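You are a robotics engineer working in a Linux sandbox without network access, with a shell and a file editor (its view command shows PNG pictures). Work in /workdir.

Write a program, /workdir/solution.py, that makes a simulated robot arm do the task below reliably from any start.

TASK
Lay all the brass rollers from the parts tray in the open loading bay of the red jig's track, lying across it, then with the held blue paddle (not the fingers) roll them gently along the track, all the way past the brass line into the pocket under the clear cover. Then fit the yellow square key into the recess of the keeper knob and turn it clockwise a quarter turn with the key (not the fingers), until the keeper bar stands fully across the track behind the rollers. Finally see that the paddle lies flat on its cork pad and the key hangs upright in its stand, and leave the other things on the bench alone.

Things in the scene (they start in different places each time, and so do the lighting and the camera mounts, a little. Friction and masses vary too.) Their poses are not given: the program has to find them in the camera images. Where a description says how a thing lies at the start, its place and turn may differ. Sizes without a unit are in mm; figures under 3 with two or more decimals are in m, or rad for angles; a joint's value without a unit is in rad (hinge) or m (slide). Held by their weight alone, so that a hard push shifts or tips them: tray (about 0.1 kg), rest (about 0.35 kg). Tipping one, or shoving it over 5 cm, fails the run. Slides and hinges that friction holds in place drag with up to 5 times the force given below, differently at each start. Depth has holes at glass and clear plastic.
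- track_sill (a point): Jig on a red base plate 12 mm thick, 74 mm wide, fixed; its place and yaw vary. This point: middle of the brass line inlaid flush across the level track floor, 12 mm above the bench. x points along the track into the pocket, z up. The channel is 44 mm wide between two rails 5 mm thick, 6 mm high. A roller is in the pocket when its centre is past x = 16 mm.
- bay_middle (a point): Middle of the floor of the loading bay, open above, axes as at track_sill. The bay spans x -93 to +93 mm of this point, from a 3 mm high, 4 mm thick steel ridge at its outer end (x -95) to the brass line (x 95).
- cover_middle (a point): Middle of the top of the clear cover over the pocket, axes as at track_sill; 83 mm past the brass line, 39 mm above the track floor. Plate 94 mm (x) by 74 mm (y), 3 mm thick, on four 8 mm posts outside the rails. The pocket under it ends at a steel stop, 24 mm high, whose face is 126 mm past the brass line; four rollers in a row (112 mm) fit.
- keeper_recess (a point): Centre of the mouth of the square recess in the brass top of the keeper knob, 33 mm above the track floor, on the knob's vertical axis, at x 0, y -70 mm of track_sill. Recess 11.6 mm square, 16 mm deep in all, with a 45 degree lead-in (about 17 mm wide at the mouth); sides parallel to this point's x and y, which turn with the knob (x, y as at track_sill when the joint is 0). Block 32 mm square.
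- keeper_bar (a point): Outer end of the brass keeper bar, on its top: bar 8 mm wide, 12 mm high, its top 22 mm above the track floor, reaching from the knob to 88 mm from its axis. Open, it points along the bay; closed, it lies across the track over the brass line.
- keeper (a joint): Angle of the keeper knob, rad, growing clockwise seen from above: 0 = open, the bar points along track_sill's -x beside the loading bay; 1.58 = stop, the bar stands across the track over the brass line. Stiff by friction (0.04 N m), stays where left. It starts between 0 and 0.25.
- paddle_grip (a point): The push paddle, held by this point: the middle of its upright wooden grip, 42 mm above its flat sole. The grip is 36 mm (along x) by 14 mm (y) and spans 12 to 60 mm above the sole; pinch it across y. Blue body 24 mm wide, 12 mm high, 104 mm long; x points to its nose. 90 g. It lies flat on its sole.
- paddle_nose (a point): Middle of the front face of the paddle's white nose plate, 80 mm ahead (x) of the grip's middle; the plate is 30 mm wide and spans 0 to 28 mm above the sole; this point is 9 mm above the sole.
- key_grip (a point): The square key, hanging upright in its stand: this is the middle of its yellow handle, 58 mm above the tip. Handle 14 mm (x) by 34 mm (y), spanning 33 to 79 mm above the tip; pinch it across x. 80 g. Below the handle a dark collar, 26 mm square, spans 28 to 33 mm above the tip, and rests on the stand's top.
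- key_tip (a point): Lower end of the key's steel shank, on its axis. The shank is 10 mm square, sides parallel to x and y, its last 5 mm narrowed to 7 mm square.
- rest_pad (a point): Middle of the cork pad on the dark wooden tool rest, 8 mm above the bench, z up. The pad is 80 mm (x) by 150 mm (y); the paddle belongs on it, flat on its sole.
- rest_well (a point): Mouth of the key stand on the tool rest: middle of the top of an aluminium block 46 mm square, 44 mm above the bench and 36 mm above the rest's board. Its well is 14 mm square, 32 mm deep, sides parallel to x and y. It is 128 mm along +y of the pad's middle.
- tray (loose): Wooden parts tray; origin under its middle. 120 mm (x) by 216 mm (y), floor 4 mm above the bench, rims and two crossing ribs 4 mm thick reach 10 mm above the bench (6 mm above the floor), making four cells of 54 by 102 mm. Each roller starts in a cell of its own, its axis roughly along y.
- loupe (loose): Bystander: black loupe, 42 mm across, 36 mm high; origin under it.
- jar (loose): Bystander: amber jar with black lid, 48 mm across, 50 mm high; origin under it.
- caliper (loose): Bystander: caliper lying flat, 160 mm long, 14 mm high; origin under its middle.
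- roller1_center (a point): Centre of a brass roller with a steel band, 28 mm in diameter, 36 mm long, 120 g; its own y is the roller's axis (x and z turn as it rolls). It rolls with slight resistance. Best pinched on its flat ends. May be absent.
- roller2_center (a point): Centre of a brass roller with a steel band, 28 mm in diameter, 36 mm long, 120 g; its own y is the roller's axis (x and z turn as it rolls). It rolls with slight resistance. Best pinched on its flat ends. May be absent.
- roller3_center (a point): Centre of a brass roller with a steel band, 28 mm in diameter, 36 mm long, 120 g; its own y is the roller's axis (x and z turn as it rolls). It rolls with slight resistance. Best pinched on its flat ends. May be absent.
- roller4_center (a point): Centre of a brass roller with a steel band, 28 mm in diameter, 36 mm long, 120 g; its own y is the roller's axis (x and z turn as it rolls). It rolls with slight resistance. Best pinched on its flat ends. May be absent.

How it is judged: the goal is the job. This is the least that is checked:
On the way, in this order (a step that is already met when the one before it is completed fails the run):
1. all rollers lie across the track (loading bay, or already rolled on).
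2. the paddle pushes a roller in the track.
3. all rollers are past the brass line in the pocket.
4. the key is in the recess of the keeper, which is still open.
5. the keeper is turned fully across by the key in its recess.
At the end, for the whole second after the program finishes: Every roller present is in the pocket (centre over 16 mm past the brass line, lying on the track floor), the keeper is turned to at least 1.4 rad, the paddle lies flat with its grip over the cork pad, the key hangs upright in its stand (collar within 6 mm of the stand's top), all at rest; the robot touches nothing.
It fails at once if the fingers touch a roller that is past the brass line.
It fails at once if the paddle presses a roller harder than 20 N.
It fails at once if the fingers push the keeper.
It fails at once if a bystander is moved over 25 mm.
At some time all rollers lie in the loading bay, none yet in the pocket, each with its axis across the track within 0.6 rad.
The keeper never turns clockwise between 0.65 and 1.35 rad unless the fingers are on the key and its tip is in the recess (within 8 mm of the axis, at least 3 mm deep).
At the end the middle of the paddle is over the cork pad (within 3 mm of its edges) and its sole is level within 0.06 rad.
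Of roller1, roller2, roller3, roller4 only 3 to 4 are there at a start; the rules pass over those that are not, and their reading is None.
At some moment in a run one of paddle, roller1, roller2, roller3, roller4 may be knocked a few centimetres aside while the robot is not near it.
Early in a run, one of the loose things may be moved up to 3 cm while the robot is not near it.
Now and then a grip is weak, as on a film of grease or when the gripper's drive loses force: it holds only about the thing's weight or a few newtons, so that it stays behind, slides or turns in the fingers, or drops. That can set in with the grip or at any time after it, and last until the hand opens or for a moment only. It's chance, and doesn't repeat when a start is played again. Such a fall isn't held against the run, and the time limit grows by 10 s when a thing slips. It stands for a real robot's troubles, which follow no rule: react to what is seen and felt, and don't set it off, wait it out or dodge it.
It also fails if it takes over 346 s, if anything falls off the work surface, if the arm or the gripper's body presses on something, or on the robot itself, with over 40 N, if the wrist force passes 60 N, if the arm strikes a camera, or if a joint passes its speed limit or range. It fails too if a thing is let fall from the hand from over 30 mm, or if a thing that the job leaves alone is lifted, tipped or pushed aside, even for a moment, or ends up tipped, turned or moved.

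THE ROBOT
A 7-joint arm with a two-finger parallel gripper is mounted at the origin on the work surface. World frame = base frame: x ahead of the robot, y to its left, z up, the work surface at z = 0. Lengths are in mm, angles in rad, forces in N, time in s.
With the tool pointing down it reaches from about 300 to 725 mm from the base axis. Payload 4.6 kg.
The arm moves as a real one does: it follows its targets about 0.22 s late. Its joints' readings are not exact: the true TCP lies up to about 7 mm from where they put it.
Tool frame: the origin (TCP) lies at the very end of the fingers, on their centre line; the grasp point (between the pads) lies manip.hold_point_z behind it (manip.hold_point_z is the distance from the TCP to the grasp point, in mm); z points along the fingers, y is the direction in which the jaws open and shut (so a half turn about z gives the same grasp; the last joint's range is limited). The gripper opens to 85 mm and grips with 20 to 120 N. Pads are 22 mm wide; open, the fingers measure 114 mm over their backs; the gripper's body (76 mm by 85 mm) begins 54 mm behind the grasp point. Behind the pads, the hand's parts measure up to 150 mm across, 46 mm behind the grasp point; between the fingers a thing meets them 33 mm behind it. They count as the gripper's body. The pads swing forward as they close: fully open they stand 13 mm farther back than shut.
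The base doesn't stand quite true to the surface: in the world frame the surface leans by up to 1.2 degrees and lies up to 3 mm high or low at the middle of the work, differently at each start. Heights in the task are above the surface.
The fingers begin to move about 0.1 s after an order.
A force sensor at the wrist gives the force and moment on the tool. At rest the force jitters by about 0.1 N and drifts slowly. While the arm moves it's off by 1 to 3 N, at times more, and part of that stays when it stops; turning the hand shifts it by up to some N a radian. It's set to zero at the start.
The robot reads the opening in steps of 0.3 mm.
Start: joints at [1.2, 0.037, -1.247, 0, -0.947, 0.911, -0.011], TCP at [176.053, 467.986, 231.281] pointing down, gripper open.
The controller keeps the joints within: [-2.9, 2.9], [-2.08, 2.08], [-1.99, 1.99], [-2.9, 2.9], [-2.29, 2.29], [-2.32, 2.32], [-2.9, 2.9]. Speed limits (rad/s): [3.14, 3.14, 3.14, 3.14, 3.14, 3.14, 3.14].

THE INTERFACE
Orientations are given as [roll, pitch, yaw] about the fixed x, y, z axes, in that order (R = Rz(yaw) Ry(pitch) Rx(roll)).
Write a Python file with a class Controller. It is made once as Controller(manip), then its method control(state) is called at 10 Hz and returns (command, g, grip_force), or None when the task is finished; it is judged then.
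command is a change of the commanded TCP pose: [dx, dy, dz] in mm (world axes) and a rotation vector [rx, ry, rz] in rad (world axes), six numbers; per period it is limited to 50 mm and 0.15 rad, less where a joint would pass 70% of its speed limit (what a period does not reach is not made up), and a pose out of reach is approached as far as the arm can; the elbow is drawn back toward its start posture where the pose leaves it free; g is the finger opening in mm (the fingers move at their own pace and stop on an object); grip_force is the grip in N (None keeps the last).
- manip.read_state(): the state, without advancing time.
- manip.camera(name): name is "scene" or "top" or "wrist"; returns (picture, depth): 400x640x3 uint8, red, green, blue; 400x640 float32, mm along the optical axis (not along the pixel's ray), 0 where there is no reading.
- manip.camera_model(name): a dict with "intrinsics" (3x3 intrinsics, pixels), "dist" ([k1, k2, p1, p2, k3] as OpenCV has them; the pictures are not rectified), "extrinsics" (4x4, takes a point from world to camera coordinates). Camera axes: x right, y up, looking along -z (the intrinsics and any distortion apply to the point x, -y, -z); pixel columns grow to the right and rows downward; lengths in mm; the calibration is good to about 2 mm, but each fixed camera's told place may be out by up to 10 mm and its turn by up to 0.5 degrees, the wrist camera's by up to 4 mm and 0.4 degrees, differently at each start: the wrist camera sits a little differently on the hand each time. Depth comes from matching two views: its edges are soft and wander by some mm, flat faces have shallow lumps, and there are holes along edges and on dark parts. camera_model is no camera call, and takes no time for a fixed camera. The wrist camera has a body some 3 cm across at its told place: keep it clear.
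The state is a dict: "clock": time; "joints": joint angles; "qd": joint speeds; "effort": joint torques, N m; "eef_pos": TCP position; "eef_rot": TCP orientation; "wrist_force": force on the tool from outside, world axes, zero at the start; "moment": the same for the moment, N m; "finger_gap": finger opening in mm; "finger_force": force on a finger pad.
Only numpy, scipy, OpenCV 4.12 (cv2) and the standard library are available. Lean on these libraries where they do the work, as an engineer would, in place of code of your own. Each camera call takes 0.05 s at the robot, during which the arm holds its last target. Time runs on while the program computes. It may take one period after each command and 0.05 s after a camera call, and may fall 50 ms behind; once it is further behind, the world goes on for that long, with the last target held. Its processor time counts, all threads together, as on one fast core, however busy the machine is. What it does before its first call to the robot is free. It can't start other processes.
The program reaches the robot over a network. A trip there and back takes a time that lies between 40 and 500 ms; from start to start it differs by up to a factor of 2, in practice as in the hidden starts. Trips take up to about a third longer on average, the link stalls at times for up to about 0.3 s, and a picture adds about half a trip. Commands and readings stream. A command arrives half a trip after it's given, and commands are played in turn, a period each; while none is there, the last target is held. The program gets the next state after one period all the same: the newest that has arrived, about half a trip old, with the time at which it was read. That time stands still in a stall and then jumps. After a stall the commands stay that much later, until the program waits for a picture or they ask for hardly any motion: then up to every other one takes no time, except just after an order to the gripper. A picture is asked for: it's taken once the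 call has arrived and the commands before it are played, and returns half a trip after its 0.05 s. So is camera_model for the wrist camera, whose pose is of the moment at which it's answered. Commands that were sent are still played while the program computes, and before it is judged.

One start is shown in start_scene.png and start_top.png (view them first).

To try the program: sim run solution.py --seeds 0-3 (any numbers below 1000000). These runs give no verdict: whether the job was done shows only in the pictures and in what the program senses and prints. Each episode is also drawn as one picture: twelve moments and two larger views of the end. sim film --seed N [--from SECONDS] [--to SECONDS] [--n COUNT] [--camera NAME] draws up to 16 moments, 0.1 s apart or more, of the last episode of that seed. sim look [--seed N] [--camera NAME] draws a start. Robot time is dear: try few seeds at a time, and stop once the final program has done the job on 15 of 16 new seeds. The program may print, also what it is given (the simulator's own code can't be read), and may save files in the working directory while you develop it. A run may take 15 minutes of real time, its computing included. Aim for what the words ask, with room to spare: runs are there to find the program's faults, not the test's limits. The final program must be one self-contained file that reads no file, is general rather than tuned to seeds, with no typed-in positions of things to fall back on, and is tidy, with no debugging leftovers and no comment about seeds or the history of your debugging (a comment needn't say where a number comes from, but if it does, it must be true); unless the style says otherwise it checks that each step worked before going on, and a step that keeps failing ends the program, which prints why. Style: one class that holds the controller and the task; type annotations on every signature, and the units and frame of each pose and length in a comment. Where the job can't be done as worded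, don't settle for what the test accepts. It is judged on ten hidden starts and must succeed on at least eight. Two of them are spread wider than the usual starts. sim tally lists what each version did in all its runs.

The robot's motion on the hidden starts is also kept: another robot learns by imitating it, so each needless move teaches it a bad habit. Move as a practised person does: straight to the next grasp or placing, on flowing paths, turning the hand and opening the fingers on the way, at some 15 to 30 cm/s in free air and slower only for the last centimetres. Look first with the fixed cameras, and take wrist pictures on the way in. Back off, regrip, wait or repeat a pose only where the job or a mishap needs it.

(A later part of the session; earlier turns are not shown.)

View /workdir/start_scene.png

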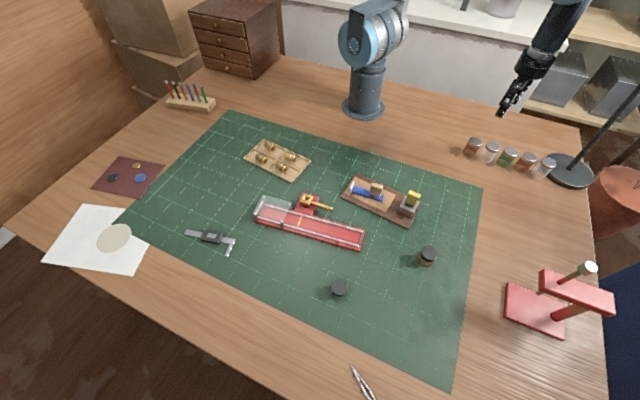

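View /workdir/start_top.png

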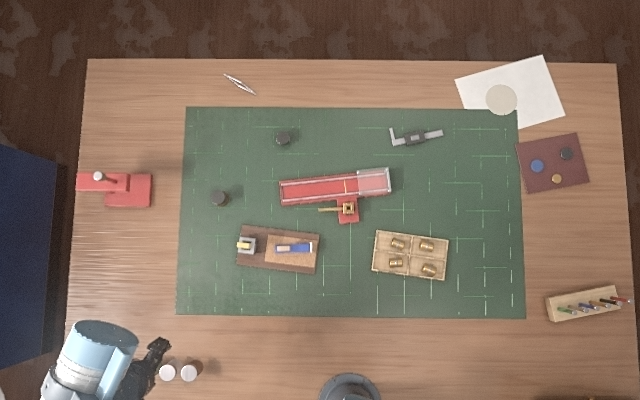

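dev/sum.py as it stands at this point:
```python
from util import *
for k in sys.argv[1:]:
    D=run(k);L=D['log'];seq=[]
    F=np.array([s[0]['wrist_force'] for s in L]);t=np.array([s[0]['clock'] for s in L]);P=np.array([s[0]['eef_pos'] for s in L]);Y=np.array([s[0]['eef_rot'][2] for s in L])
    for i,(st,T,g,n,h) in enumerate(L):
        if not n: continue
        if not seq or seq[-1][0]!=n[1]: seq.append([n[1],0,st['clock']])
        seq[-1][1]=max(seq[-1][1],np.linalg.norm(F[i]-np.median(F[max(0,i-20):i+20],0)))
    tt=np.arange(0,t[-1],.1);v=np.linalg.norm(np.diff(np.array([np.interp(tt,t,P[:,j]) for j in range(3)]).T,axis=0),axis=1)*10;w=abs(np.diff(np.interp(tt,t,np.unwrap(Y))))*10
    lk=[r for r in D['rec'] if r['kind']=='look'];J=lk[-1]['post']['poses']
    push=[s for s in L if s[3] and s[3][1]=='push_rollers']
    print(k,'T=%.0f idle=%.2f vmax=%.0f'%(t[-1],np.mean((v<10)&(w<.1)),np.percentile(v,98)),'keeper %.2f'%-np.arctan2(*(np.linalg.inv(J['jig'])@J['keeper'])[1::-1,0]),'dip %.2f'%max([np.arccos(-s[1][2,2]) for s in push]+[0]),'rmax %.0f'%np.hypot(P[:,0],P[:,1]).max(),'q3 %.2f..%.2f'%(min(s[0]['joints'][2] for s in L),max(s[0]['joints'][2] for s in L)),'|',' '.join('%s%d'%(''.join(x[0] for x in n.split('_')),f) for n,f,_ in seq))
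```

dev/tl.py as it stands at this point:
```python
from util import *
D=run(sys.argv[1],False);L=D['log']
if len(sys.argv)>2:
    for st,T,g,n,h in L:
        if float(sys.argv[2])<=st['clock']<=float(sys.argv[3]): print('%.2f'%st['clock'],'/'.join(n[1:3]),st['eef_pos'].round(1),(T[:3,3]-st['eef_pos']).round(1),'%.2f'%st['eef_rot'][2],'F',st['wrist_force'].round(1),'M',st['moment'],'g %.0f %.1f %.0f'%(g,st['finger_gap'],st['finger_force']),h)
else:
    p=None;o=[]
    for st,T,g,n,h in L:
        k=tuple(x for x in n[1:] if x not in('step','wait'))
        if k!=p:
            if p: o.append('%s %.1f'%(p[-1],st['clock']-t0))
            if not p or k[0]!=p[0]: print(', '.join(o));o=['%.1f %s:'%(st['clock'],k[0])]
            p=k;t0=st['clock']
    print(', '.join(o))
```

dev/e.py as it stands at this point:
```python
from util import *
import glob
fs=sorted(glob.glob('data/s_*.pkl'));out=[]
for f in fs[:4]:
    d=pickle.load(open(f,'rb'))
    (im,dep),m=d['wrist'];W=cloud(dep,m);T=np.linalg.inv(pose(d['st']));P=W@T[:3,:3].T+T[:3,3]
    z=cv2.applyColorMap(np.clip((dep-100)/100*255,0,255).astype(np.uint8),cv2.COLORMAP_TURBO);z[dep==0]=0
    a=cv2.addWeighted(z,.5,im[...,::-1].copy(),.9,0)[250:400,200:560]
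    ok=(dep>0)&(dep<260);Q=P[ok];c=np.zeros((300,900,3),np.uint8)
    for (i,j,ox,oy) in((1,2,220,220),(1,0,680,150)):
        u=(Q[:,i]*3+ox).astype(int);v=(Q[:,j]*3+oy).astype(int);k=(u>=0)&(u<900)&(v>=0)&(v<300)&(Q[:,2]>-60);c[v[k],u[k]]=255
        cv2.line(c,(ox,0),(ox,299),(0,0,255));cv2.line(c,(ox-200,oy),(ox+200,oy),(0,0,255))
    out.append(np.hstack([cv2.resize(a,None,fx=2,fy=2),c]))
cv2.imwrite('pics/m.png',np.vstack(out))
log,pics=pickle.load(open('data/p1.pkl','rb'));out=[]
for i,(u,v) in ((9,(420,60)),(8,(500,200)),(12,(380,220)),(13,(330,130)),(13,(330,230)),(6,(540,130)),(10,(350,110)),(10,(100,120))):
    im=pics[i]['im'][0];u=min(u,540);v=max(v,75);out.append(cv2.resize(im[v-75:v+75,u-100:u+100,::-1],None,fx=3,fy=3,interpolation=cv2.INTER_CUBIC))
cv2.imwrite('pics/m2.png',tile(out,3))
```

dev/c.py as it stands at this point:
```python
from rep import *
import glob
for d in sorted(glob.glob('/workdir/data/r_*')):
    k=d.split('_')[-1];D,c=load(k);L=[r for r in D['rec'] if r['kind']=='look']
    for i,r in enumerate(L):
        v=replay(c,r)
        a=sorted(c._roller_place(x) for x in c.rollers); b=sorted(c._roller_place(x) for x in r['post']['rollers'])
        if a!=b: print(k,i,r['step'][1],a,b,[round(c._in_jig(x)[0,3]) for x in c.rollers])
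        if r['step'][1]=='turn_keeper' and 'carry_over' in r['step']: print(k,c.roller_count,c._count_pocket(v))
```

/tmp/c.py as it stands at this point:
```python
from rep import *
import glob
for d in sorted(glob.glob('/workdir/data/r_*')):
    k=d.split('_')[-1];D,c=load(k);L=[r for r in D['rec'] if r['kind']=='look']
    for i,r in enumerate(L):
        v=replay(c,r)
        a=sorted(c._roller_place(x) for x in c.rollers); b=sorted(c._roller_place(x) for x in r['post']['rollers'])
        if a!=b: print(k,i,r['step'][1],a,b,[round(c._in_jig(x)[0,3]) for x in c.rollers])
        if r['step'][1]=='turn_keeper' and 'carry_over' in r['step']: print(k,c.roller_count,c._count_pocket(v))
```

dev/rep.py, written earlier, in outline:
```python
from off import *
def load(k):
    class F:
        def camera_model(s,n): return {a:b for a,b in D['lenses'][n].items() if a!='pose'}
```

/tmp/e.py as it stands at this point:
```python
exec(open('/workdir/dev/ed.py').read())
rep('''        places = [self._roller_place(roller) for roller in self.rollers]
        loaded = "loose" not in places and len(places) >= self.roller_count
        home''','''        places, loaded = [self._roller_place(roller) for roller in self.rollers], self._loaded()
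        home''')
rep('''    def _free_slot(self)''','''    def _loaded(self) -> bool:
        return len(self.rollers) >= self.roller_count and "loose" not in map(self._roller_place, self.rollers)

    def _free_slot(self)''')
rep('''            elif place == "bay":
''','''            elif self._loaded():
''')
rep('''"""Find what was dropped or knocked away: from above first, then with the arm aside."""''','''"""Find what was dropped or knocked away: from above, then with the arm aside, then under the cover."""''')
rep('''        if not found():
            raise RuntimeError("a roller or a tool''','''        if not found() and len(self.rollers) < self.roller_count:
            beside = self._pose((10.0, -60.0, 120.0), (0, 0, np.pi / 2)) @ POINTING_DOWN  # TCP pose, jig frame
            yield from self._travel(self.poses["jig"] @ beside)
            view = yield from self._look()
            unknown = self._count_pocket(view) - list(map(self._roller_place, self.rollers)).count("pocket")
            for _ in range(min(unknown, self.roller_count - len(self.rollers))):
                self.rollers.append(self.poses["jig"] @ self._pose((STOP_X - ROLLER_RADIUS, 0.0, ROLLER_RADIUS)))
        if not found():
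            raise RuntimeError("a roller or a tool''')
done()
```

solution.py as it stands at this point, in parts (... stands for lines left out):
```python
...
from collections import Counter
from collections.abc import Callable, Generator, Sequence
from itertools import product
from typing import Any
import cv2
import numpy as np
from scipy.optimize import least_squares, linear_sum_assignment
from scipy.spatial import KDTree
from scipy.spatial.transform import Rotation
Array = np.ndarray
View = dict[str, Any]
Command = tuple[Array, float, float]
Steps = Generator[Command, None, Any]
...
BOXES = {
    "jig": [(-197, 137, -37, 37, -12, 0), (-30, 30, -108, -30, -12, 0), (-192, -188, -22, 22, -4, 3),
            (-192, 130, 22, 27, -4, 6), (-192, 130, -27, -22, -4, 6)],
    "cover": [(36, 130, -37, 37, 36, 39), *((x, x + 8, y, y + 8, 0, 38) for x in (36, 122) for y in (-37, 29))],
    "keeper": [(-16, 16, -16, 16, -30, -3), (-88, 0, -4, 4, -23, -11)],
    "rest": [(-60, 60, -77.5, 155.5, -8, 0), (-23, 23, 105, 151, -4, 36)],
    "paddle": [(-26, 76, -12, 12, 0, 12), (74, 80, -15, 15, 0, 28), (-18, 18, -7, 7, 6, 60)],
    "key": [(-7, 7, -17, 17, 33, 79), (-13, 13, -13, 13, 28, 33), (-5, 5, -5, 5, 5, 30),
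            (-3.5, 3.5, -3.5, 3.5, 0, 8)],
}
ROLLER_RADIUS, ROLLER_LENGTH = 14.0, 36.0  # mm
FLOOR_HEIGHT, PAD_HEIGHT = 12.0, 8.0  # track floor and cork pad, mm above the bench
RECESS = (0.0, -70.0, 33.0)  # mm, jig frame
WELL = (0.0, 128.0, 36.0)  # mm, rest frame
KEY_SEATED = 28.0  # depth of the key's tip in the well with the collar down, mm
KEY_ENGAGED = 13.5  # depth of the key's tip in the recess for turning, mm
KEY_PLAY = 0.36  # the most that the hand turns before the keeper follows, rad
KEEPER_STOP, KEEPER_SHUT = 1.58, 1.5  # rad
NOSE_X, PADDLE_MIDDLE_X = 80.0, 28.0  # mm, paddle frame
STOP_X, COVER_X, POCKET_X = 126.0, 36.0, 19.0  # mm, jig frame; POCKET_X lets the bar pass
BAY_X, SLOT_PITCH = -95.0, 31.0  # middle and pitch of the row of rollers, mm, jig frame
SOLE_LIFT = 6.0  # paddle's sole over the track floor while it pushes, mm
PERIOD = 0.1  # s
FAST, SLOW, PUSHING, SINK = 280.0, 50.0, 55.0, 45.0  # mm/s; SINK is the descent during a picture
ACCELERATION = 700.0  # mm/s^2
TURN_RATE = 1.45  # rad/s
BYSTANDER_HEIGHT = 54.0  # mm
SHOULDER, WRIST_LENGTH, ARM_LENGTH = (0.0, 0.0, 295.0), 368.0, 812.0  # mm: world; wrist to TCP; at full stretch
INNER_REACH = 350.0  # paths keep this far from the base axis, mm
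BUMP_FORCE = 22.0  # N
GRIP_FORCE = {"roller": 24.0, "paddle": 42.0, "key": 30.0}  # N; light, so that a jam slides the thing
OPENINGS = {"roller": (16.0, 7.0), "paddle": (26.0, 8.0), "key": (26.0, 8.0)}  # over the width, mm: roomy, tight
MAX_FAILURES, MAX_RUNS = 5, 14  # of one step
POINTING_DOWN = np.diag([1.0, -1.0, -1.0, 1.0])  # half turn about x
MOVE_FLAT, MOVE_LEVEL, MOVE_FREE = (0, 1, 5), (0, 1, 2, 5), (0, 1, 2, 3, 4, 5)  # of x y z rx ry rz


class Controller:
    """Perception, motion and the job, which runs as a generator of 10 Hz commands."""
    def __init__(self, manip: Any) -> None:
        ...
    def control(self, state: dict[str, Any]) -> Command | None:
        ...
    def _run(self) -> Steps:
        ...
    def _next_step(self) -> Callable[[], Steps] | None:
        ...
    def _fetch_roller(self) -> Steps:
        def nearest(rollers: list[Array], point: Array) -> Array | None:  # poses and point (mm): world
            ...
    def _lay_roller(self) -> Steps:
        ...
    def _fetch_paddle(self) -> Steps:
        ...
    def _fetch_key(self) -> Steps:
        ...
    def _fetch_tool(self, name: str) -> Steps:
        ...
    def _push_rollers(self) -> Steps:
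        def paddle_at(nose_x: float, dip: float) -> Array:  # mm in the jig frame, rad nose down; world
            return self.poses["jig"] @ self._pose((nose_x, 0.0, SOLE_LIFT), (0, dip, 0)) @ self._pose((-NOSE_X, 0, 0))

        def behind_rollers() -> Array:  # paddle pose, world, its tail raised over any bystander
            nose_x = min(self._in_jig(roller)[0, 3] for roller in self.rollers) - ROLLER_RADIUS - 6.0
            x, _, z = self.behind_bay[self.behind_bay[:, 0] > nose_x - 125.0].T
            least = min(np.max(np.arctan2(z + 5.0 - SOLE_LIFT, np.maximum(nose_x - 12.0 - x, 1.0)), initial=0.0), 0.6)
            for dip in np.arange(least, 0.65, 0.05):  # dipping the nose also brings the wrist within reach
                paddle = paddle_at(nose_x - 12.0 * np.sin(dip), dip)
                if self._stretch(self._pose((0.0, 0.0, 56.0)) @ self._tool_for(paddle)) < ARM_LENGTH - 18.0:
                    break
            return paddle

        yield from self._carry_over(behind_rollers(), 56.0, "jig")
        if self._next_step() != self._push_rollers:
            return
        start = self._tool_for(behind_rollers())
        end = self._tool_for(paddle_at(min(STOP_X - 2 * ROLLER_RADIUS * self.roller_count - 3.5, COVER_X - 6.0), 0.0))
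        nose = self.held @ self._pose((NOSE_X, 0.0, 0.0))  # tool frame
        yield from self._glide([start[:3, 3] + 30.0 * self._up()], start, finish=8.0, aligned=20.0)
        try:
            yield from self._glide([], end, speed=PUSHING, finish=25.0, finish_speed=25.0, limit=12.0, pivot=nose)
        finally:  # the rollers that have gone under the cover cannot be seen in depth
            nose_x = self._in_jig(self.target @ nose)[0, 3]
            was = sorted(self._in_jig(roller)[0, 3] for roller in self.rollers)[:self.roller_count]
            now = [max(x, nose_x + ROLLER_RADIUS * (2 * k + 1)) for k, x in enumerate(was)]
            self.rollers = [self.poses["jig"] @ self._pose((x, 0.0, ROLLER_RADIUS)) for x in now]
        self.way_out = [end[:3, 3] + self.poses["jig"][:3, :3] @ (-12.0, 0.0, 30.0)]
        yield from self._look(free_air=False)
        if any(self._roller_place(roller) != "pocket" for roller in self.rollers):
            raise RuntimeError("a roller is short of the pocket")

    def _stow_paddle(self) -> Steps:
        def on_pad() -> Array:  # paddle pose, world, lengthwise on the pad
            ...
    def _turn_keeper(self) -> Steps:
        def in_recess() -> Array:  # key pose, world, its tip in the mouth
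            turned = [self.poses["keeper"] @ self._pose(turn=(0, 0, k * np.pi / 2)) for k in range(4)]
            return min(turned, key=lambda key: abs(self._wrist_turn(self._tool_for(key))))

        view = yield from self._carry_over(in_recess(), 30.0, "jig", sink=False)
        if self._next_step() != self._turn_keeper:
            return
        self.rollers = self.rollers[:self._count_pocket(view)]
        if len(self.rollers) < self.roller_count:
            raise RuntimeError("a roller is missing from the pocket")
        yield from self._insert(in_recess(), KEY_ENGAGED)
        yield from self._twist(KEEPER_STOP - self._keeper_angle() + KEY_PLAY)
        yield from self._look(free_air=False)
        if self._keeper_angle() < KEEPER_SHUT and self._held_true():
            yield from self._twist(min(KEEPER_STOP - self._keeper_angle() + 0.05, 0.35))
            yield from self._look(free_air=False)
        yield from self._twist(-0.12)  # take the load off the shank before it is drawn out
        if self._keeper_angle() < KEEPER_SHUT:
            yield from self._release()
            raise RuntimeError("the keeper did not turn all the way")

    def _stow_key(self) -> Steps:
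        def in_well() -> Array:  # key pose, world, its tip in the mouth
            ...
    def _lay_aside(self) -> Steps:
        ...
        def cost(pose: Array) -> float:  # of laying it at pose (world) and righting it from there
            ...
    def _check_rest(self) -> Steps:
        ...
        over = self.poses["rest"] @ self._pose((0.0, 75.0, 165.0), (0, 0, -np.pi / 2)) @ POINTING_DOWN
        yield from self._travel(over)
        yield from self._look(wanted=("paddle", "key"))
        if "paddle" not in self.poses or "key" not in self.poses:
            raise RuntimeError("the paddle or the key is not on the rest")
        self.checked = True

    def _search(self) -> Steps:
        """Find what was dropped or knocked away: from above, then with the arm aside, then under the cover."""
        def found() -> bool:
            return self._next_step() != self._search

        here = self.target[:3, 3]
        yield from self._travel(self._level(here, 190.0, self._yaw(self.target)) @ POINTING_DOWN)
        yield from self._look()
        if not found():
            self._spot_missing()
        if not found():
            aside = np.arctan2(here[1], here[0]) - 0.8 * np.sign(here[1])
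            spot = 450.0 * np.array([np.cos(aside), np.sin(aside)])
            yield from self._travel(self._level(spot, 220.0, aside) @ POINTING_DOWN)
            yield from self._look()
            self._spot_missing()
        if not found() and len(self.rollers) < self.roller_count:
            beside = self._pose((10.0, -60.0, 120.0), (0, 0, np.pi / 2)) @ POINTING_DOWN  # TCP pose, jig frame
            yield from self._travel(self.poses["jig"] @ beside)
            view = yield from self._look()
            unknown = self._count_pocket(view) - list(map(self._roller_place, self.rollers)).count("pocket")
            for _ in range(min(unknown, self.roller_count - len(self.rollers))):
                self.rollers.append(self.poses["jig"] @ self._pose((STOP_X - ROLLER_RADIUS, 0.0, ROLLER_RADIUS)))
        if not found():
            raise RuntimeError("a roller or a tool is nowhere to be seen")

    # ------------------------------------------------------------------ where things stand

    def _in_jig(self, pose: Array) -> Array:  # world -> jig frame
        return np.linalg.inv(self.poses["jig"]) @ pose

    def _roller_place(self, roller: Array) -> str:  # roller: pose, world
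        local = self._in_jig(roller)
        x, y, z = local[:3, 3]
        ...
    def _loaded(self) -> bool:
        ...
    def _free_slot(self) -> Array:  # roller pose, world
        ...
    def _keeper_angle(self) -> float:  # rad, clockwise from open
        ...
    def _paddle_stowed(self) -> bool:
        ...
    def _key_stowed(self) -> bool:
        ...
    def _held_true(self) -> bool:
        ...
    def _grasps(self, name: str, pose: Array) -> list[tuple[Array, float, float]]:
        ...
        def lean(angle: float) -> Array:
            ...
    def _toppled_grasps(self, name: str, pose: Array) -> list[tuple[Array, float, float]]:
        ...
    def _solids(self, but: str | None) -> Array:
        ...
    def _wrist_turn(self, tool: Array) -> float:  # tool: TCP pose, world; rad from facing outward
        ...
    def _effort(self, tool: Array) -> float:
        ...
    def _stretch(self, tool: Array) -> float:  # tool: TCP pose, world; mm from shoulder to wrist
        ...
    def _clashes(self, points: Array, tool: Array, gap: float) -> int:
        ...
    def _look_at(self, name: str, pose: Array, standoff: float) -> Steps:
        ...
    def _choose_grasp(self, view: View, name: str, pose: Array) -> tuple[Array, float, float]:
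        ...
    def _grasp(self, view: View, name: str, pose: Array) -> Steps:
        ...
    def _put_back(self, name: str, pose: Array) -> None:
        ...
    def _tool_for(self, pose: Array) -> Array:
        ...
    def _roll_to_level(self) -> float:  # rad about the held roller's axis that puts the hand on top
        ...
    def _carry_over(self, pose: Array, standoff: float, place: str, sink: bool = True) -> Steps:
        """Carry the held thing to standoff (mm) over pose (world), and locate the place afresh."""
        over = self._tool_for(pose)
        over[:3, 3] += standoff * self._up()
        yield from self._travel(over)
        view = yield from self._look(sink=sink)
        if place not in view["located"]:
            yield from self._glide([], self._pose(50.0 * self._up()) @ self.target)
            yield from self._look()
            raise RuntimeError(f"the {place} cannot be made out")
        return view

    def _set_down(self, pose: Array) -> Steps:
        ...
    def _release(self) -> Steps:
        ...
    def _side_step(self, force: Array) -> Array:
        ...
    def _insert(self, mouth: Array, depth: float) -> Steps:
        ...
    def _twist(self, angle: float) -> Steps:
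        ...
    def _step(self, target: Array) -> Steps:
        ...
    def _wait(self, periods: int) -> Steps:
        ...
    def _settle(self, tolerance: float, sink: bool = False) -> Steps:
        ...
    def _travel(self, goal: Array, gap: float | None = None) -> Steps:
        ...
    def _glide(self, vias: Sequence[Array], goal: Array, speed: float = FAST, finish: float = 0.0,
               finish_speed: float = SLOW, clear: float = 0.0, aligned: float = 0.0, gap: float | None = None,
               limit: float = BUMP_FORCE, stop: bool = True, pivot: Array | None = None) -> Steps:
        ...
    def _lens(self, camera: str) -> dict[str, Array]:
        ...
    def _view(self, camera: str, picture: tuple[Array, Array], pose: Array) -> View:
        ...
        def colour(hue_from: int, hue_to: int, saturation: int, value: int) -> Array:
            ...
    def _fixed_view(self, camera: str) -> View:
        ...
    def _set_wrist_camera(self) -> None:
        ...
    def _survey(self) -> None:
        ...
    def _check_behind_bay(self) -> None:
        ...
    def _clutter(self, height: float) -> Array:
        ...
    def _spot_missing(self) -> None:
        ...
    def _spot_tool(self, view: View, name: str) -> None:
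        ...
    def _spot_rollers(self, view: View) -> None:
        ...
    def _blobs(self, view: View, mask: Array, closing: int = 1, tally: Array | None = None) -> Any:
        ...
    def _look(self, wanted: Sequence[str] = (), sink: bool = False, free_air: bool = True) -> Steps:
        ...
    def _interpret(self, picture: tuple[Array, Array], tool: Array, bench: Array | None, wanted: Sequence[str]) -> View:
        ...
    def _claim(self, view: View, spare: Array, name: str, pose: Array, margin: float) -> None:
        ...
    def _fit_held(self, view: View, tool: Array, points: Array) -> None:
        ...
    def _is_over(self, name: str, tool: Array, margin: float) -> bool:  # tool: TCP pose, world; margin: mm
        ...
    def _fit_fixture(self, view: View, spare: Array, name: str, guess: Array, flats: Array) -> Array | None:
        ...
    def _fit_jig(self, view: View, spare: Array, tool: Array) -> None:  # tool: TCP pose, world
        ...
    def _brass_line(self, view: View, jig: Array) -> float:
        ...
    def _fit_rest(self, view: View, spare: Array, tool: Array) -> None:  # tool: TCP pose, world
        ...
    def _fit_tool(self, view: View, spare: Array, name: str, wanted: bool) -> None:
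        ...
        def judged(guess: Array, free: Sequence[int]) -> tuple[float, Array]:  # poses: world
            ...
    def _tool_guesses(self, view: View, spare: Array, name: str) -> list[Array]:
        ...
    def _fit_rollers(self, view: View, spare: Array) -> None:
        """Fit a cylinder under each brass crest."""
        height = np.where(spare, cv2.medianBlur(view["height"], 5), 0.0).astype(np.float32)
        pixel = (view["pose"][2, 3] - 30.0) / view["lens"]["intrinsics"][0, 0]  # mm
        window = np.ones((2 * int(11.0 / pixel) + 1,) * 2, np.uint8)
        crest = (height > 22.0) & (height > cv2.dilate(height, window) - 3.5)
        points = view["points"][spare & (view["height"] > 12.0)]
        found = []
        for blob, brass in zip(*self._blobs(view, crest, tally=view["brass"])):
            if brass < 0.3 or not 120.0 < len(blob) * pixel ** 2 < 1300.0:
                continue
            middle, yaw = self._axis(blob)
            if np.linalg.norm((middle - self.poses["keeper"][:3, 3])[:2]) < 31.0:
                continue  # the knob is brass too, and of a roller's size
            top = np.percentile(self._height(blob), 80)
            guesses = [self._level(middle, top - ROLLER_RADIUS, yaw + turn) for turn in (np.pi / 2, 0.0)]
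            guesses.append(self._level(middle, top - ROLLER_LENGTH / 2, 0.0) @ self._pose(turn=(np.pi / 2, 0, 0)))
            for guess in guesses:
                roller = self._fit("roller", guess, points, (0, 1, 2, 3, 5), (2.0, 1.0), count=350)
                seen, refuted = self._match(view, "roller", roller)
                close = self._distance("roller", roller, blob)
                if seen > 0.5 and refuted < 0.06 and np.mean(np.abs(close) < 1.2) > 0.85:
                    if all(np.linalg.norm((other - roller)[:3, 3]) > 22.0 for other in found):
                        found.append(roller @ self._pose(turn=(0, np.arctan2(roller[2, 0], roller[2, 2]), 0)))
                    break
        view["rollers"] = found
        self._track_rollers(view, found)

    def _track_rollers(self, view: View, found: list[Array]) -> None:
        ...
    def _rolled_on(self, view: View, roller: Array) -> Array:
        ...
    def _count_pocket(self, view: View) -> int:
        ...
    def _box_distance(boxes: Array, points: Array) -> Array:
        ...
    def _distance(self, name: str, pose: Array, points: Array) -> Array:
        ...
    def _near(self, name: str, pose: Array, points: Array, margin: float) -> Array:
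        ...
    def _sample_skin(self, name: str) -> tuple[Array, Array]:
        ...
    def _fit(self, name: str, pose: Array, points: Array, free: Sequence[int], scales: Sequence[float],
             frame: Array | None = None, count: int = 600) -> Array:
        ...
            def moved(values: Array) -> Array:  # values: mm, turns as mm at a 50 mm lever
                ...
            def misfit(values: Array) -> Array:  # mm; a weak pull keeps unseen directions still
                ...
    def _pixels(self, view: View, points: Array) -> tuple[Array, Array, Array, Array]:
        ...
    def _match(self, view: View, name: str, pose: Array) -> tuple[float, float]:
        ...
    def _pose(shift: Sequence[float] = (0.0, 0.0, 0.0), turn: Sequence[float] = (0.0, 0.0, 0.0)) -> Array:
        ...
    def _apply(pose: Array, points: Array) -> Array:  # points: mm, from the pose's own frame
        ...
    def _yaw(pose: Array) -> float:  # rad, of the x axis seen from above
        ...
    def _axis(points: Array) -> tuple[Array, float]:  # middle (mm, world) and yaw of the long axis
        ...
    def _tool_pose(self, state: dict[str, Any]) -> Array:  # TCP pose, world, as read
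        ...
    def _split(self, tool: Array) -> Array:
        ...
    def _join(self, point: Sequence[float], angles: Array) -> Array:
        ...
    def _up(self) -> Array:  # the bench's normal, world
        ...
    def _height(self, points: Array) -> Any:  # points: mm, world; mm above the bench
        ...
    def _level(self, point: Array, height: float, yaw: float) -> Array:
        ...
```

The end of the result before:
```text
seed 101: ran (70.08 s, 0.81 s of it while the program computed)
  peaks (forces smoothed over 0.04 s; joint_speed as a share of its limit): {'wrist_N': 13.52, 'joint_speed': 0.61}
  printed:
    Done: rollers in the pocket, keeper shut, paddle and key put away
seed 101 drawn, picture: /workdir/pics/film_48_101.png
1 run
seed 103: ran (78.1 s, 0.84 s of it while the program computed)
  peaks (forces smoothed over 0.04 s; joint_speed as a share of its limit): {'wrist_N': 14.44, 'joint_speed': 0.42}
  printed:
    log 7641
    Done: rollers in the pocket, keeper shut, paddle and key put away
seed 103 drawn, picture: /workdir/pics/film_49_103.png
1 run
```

```bash
cd /workdir && python3 dev/sum.py 7641; python3 dev/tl.py 7641; python3 dev/rep.py 7641:0,1,2,3,4,5,6,7,8,9,10,11 -o
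```

View /workdir/pics/m.png

```text
7641 T=76 idle=0.27 vmax=273 keeper 1.61 dip 0.02 rmax 688 q3 -1.69..-0.69 | fr1 lr12 fr1 lr12 fr1 lr15 fr2 lr12 s2 fp1 pr11 sp1 fk1 tk9 sk10 cr1

0.0 fetch_roller:, glide 2.8, settle 0.5, glide 1.2, settle 0.3, grasp 0.5
5.2 lay_roller:, glide 1.7, settle 0.7, glide 1.3, settle 0.4, release 0.2
9.5 fetch_roller:, glide 1.5, settle 0.7, glide 1.0, settle 0.3, grasp 0.5
13.4 lay_roller:, glide 1.5, settle 0.5, glide 1.1, settle 0.5, release 0.2
17.2 fetch_roller:, glide 1.5, settle 0.8, glide 1.2, settle 0.3, grasp 0.5
21.4 lay_roller:, glide 1.5, settle 0.5, glide 1.1, settle 0.4, release 0.2
25.1 fetch_roller:, glide 1.5, settle 0.6, glide 1.0, settle 0.3, grasp 0.5
29.0 lay_roller:, glide 1.3, settle 0.6, glide 1.5, settle 0.4, release 0.2
33.1 search:, glide 1.1, settle 0.5, glide 3.5, settle 0.6, glide 3.4, settle 0.5
42.5 fetch_paddle:, glide 2.0, settle 0.7, glide 1.2, settle 0.3, grasp 0.7
47.4 push_rollers:, glide 2.3, settle 0.5, glide 4.4, settle 0.3
54.8 stow_paddle:, glide 2.3, settle 0.3, glide 1.1, settle 0.4, release 0.2
59.2 fetch_key:, glide 1.0, settle 0.5, glide 1.1, settle 0.4, grasp 0.6
62.8 turn_keeper:, glide 1.5, settle 0.6, glide 1.0, insert 1.2, twist 2.1, settle 0.6, twist 0.6
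70.4 stow_key:, glide 1.0, settle 0.5, glide 1.0, insert 1.8, release 0.2
74.9 check_rest:, glide 0.9
7641 0 3.7 fetch_roller cpu 0.05 knob [608.95 -62.34  46.92] [  0. -70.] 0.12 llll {}   
7641 1 8.1 lay_roller cpu 0.08 knob [621.57 -83.23  45.79] [  0. -70.] 0.23 lll {} held [-0.8  0.   0.3] 
7641 2 12.0 fetch_roller cpu 0.04 knob [621.64 -83.22  47.63] [  0. -70.] 0.23 lllb {}   
7641 3 15.8 lay_roller cpu 0.07 knob [621.17 -83.45  45.86] [ -0. -70.] 0.239 lbl {} held [-0.45 -0.    0.55] 
7641 4 19.9 fetch_roller cpu 0.03 knob [621.21 -83.43  47.75] [  0. -70.] 0.239 llbb {}   
7641 5 23.8 lay_roller cpu 0.07 knob [621.32 -83.41  45.75] [  0. -70.] 0.235 bl {} held [-1.11 -0.    0.44] 
7641 6 27.6 fetch_roller cpu 0.03 knob [621.37 -83.45  47.28] [ -0. -70.] 0.235 lbb {}   
7641 7 31.4 lay_roller cpu 0.07 knob [621.79 -84.1   45.59] [  0. -70.] 0.229 bb {} held [0.01 0.   0.7 ] 
7641 8 35.0 search cpu 0.08 knob [622.21 -83.14  45.17] [  0. -70.] 0.234 bbb {}   
7641 9 39.1 search cpu 0.02 knob [622.22 -83.3   46.45] [  0. -70.] 0.234 bbb {}   
7641 10 43.0 search cpu 0.07 knob [620.99 -84.16  45.88] [ -0. -70.] 0.238 bbb {}   
7641 11 45.6 fetch_paddle cpu 0.06 knob [620.96 -84.16  46.84] [  0. -70.] 0.238 bbbp {}
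```

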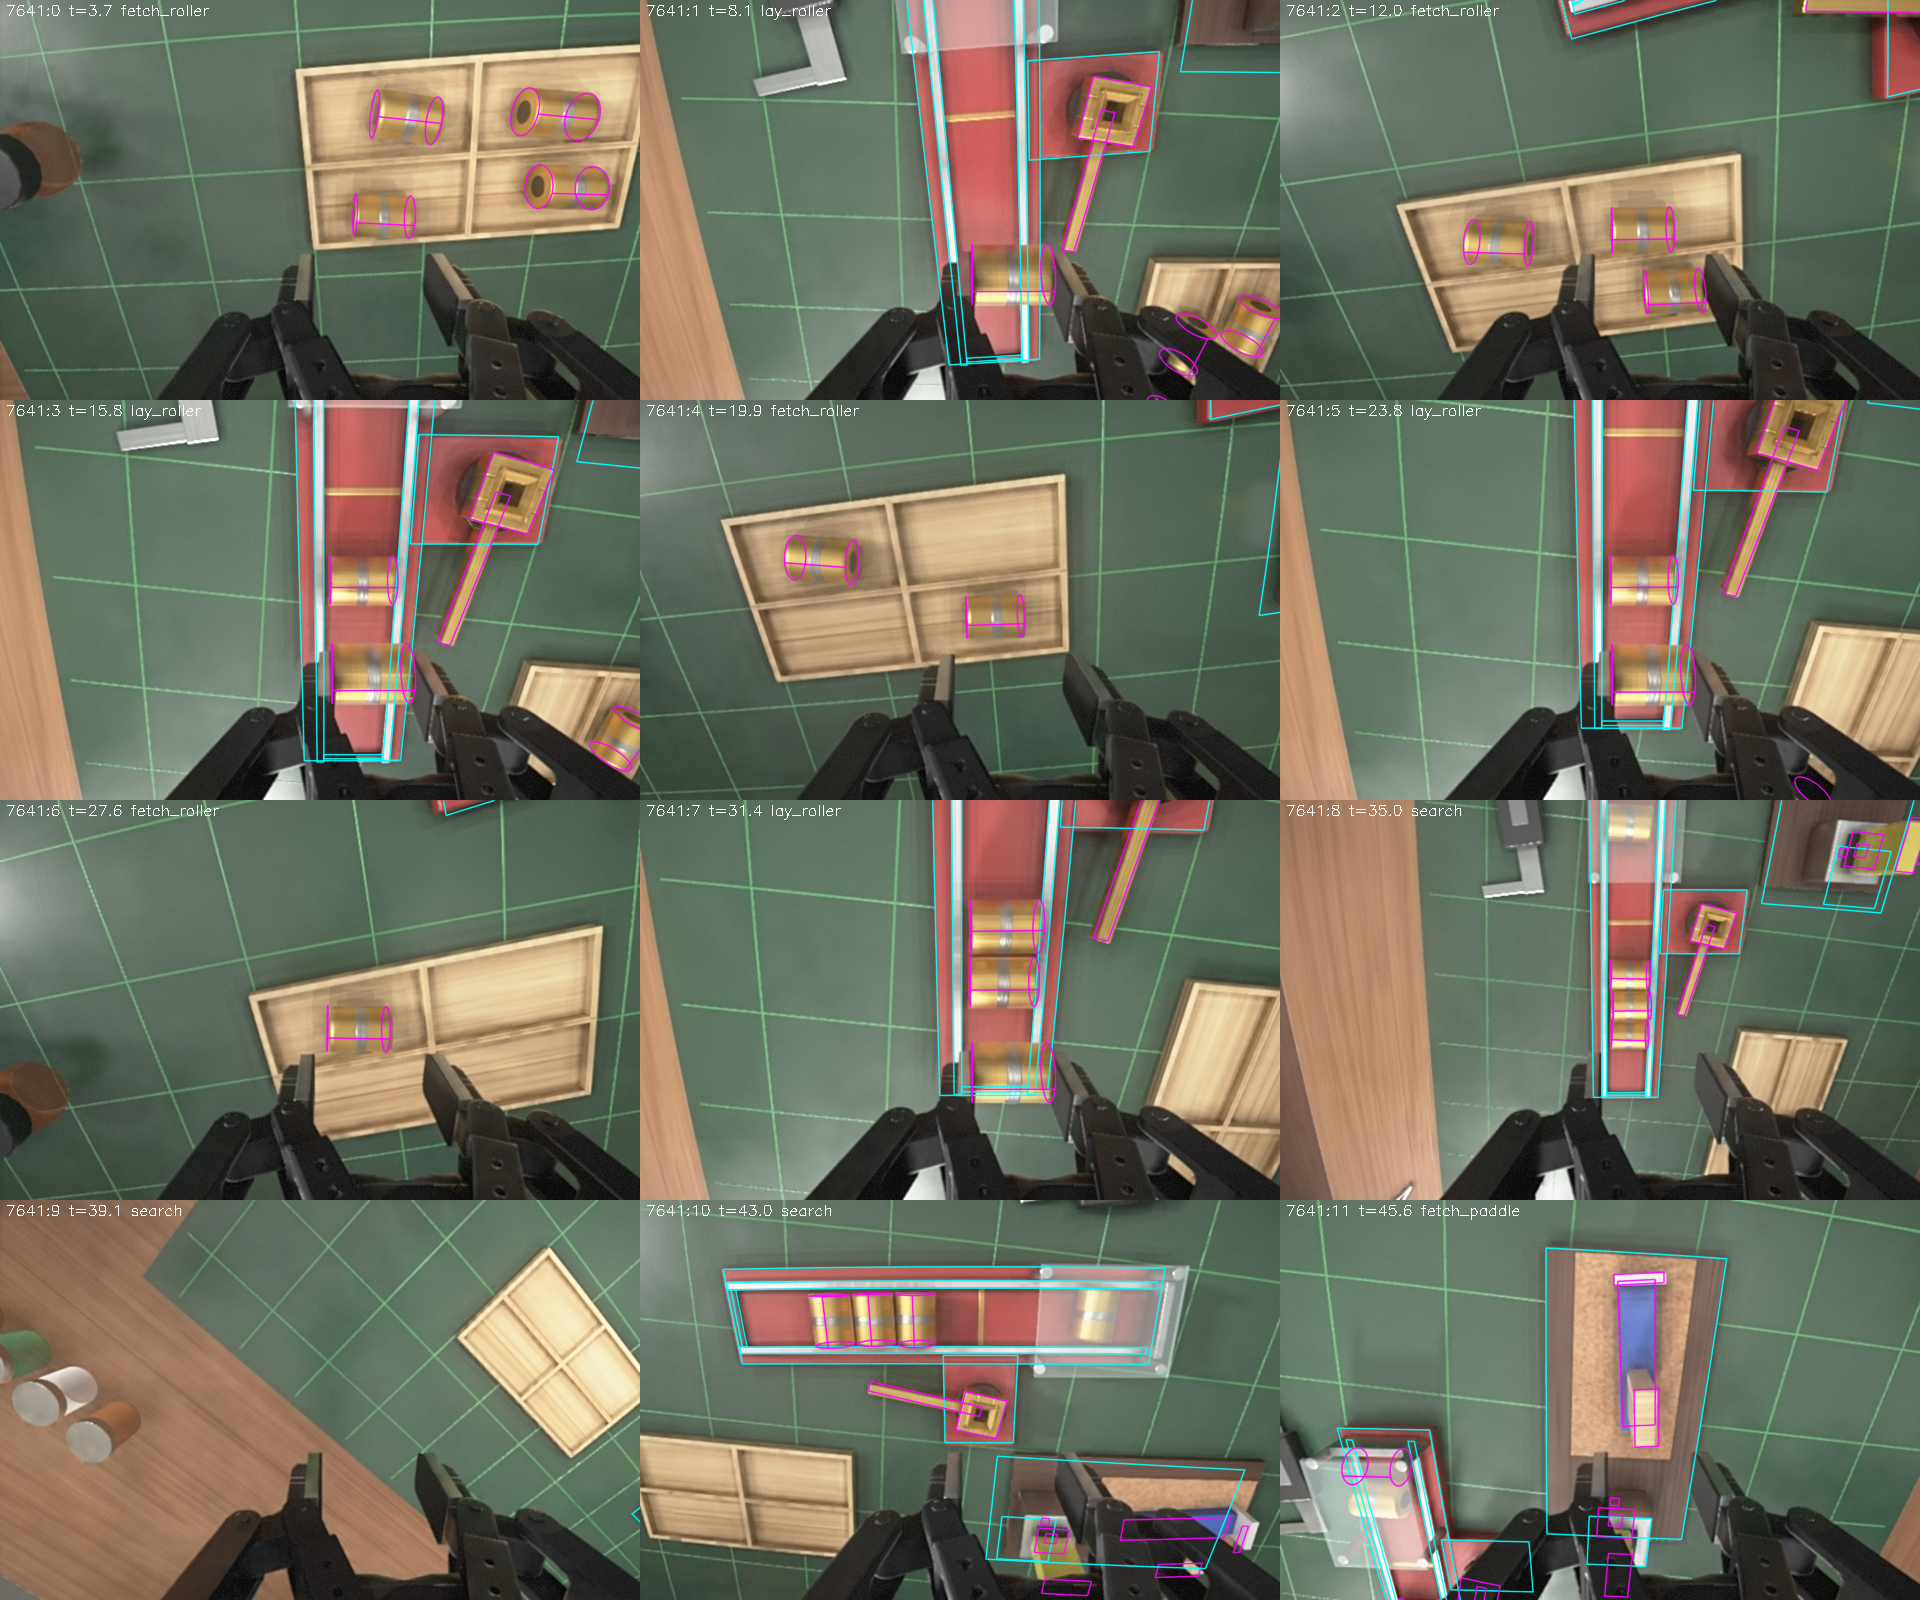

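```bash
cd /workdir && sim film --seed 103 --from 18 --to 24 --n 16 --camera scene; python3 - <<'EOF'
import cv2,numpy as np,glob,os
f=max(glob.glob('/workdir/pics/part_*_103.png'),key=os.path.getmtime);im=cv2.imread(f)
def fr(k): return cv2.resize(im[225*(k//4)+80:225*(k//4)+150,300*(k%4)+80:300*(k%4)+185],None,fx=4.5,fy=4.5,interpolation=cv2.INTER_CUBIC)
cv2.imwrite('/workdir/pics/m.png',np.vstack([np.hstack([fr(4*r+k) for k in range(4)]) for r in range(4)]))
EOF
```

View /workdir/pics/m.png

```text
picture: /workdir/pics/part_5_103.png
```

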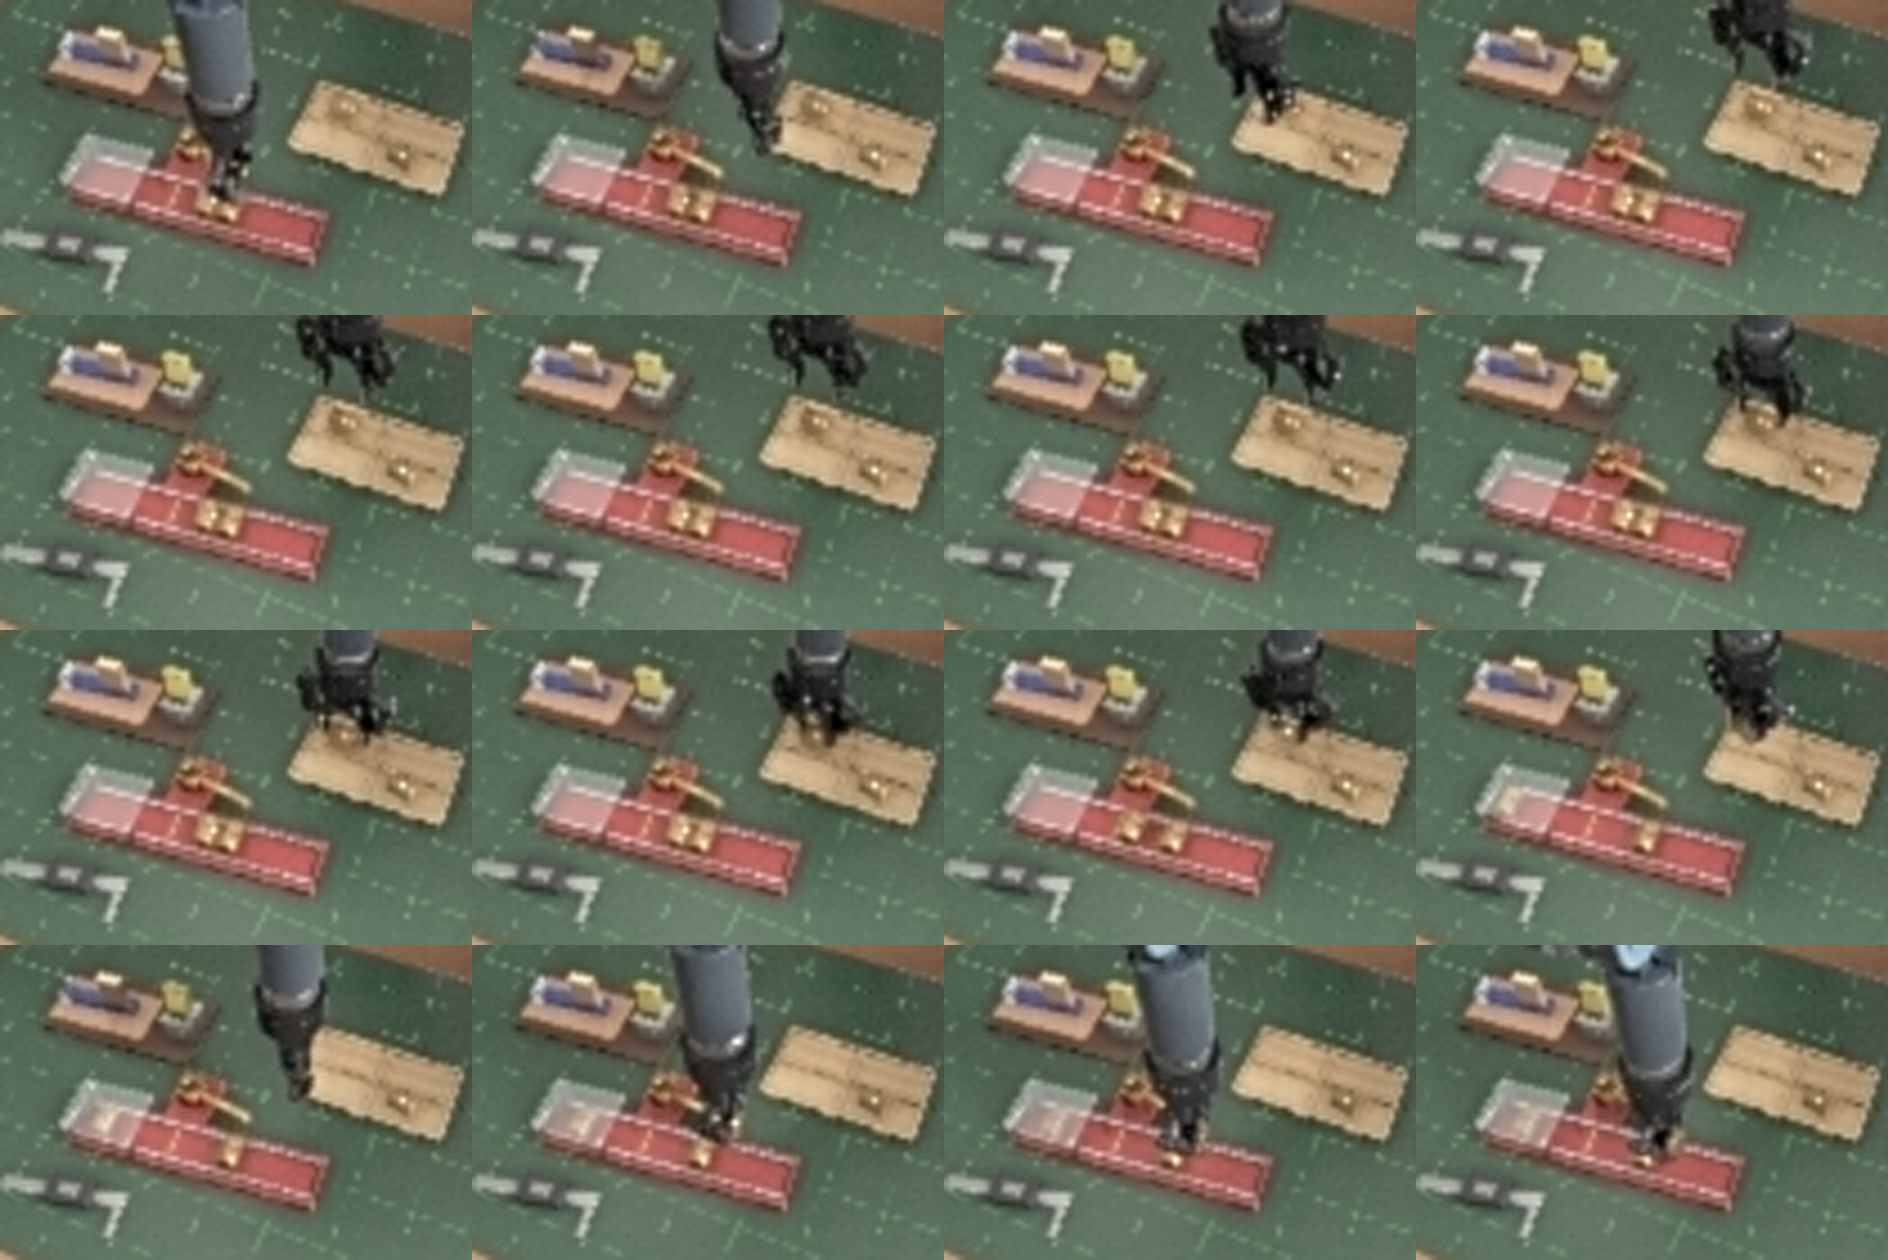

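```bash
cd /workdir && cat > /tmp/e.py <<'EOF'
exec(open('/workdir/dev/ed.py').read())
between('''    def _search(self)''','''    # ------------------------------------------------------------------ where things stand''','''    def _search(self) -> Steps:
        """Find what was dropped or knocked away: with the wrist camera first, then with the arm aside."""
        def found() -> bool:
            return self._next_step() != self._search

        if len(self.rollers) < self.roller_count:  # it may have run under the cover, where only colour shows it
            beside = self._pose((10.0, -60.0, 120.0), (0, 0, np.pi / 2)) @ POINTING_DOWN  # TCP pose, jig frame
            yield from self._travel(self.poses["jig"] @ beside)
            view = yield from self._look()
            known = sum(self._roller_place(roller) != "loose" and self._in_jig(roller)[0, 3] > -4.0
                        for roller in self.rollers)
            for _ in range(min(self._count_pocket(view) - known, self.roller_count - len(self.rollers))):
                self.rollers.append(self.poses["jig"] @ self._pose((STOP_X - ROLLER_RADIUS, 0.0, ROLLER_RADIUS)))
        else:
            yield from self._travel(self._level(self.target[:3, 3], 190.0, self._yaw(self.target)) @ POINTING_DOWN)
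            yield from self._look()
        if not found():
            self._spot_missing()
        if not found():
            bearing = np.arctan2(self.target[1, 3], self.target[0, 3])
            aside = bearing - np.copysign(0.8, bearing)
            spot = 450.0 * np.array([np.cos(aside), np.sin(aside)])
            yield from self._travel(self._level(spot, 220.0, aside) @ POINTING_DOWN)
            yield from self._look()
            self._spot_missing()
        if not found():
            raise RuntimeError("a roller or a tool is nowhere to be seen")

''')
rep('''                continue  # the knob is brass too, and of a roller's size
''','''                continue  # the knob is brass too, and of a roller's size
            x, y, z = self._apply(np.linalg.inv(self.poses["jig"]), middle)
            if COVER_X + 8.0 < x < STOP_X + 20.0 and abs(y) < 37.0 and z < 45.0:
                continue  # a glimpse in under the cover is too little to fit
''')
rep('''GRIP_FORCE = {"roller": 24.0, "paddle": 42.0, "key": 30.0}  # N; light, so that a jam slides the thing
''','''GRIP_FORCE = {"roller": 24.0, "paddle": 42.0, "key": 30.0}  # N
LIGHT_GRIP = 20.0  # N, for putting a thing down or in: if it jams, it slides in the fingers
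''')
rep('''            raise RuntimeError(f"the {place} cannot be made out")
''','''            raise RuntimeError(f"the {place} cannot be made out")
        self.grip_force = LIGHT_GRIP
''')
rep('''        yield from self._insert(in_recess(), KEY_ENGAGED)
''','''        yield from self._insert(in_recess(), KEY_ENGAGED)
        self.grip_force = GRIP_FORCE["key"]
''')
rep('''        try:
            yield from self._glide([], end, speed=PUSHING''','''        self.grip_force = GRIP_FORCE["paddle"]
        try:
            yield from self._glide([], end, speed=PUSHING''')
done()
EOF
python3 /tmp/e.py; cd dev; python3 c.py; cat > f.py <<'EOF'
from rep import *
import sys
for k in sys.argv[1:]:
    D,c=load(k)
    last=None;o=[]
    for st,tg,gap,step,h in D['log']:
        n=(step[1],step[-1]) if step else None
        f=st['wrist_force']
        if np.linalg.norm(f)>9: print(k,round(st['clock'],2),n,f.round(1),round(st['finger_force'],1))
EOF
python3 f.py 7074 7641
```

```text
3861 11 stow_paddle ['bay', 'bay', 'bay'] ['bay', 'bay', 'loose'] [-85, -40, -116]
3861 3 3
4639 17 fetch_key ['pocket', 'pocket', 'pocket', 'pocket'] ['pocket', 'pocket', 'pocket'] [26, 53, 81, 109]
4717 11 stow_paddle ['pocket', 'pocket', 'pocket', 'pocket'] ['loose', 'pocket', 'pocket', 'pocket'] [25, 53, 80, 109]
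4717 4 4
4800 3 3
5787 4 4
6419 3 3
6419 3 3
6419 3 3
6565 3 3
7074 3 3
7101 3 3
7641 4 4
7668 3 3
7688 3 3
8014 4 4
8228 4 4
7074 6.62 ('lay_roller', 'step') [ 2.8 -0.2 14.8] 26.5
7074 6.75 ('lay_roller', 'step') [ 1.4  0.6 13.6] 26.3
7074 6.84 ('lay_roller', 'step') [ 1.6  0.4 13.7] 26.3
7074 6.94 ('lay_roller', 'step') [ 1.3  0.4 13.5] 26.3
7074 15.09 ('lay_roller', 'step') [ 0.9  0.4 14.1] 26.9
7074 15.18 ('lay_roller', 'step') [ 0.6  0.4 13.6] 26.9
7074 15.28 ('lay_roller', 'step') [ 0.3  0.6 13.7] 26.9
7074 15.4 ('lay_roller', 'step') [ 0.5  0.4 13.8] 26.9
7074 23.71 ('lay_roller', 'step') [ 1.2  0.1 12. ] 27.0
7074 23.81 ('lay_roller', 'step') [ 1.3  0.4 12.1] 27.1
7074 23.93 ('lay_roller', 'step') [ 0.9  0.6 12.1] 27.1
7074 24.02 ('lay_roller', 'step') [ 0.6  0.9 12.1] 27.1
7074 32.23 ('push_rollers', 'step') [ 0.5 -4.6 10.4] 42.7
7074 32.33 ('push_rollers', 'step') [ 0.7 -4.4 10.2] 42.7
7074 32.4 ('push_rollers', 'step') [ 0.6 -4.5  9.9] 42.7
7074 32.52 ('push_rollers', 'step') [ 0.4 -4.3 10.1] 42.7
7074 54.95 ('turn_keeper', 'step') [ 6.3 -1.8 -7.3] 32.1
7074 55.04 ('stow_key', 'step') [ 6.5 -1.6 -7.5] 32.1
7074 55.1 ('stow_key', 'step') [ 6.2 -1.6 -7.1] 32.1
7074 55.25 ('stow_key', 'step') [ 6.3 -2.1 -6.3] 32.1
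7074 63.49 ('stow_paddle', 'step') [ 0.2 -4.3 14.2] 42.4
7074 63.59 ('stow_paddle', 'step') [-0.  -4.  13.4] 42.1
7074 63.7 ('stow_paddle', 'step') [ 0.2 -4.1 13. ] 42.1
7074 63.8 ('stow_paddle', 'step') [ 0.2 -4.  12.9] 42.1
7641 5.25 ('lay_roller', 'step') [-3.  -2.2 12.6] 27.1
7641 5.37 ('lay_roller', 'step') [-3.3 -1.9 12.1] 27.1
7641 5.43 ('lay_roller', 'step') [-3.5 -2.  12.5] 27.1
7641 5.56 ('lay_roller', 'step') [-4.2 -2.9 12.1] 27.1
7641 5.61 ('lay_roller', 'step') [-4.3 -2.2 12.1] 27.1
7641 5.61 ('lay_roller', 'step') [-4.3 -2.2 12.1] 27.1
7641 13.43 ('lay_roller', 'step') [-3.9 -1.6 12.1] 27.1
7641 13.52 ('lay_roller', 'step') [-3.9 -1.6 12. ] 27.1
7641 13.62 ('lay_roller', 'step') [-5.3 -1.6 11.8] 27.1
7641 13.72 ('lay_roller', 'step') [-5.  -1.7 10.4] 27.0
7641 21.43 ('lay_roller', 'step') [-4.  -1.8 14.7] 26.5
7641 21.53 ('lay_roller', 'step') [-4.5 -2.1 14. ] 26.5
7641 21.62 ('lay_roller', 'step') [-5.3 -2.1 13.2] 26.4
7641 21.73 ('lay_roller', 'step') [-4.7 -2.  11.8] 26.2
7641 28.98 ('lay_roller', 'step') [-3.4 -2.1 10.9] 26.9
7641 29.08 ('lay_roller', 'step') [-3.7 -2.4 11.7] 27.0
7641 29.17 ('lay_roller', 'step') [-3.9 -2.3 11.5] 26.9
7641 29.27 ('lay_roller', 'step') [-4.4 -2.6 11.7] 26.9
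7641 47.39 ('push_rollers', 'step') [-4.3  1.6 10.4] 42.3
7641 47.48 ('push_rollers', 'step') [-4.5  1.6 10.5] 42.3
7641 47.58 ('push_rollers', 'step') [-4.5  1.8 10.6] 42.3
7641 47.64 ('push_rollers', 'step') [-4.5  1.7 10.7] 42.3
7641 63.1 ('turn_keeper', 'step') [-6.4  0.9  7.9] 34.4
7641 70.39 ('stow_key', 'step') [ 1.   1.7 -9.8] 32.1
7641 70.49 ('stow_key', 'step') [  0.9   1.2 -10. ] 32.0
```

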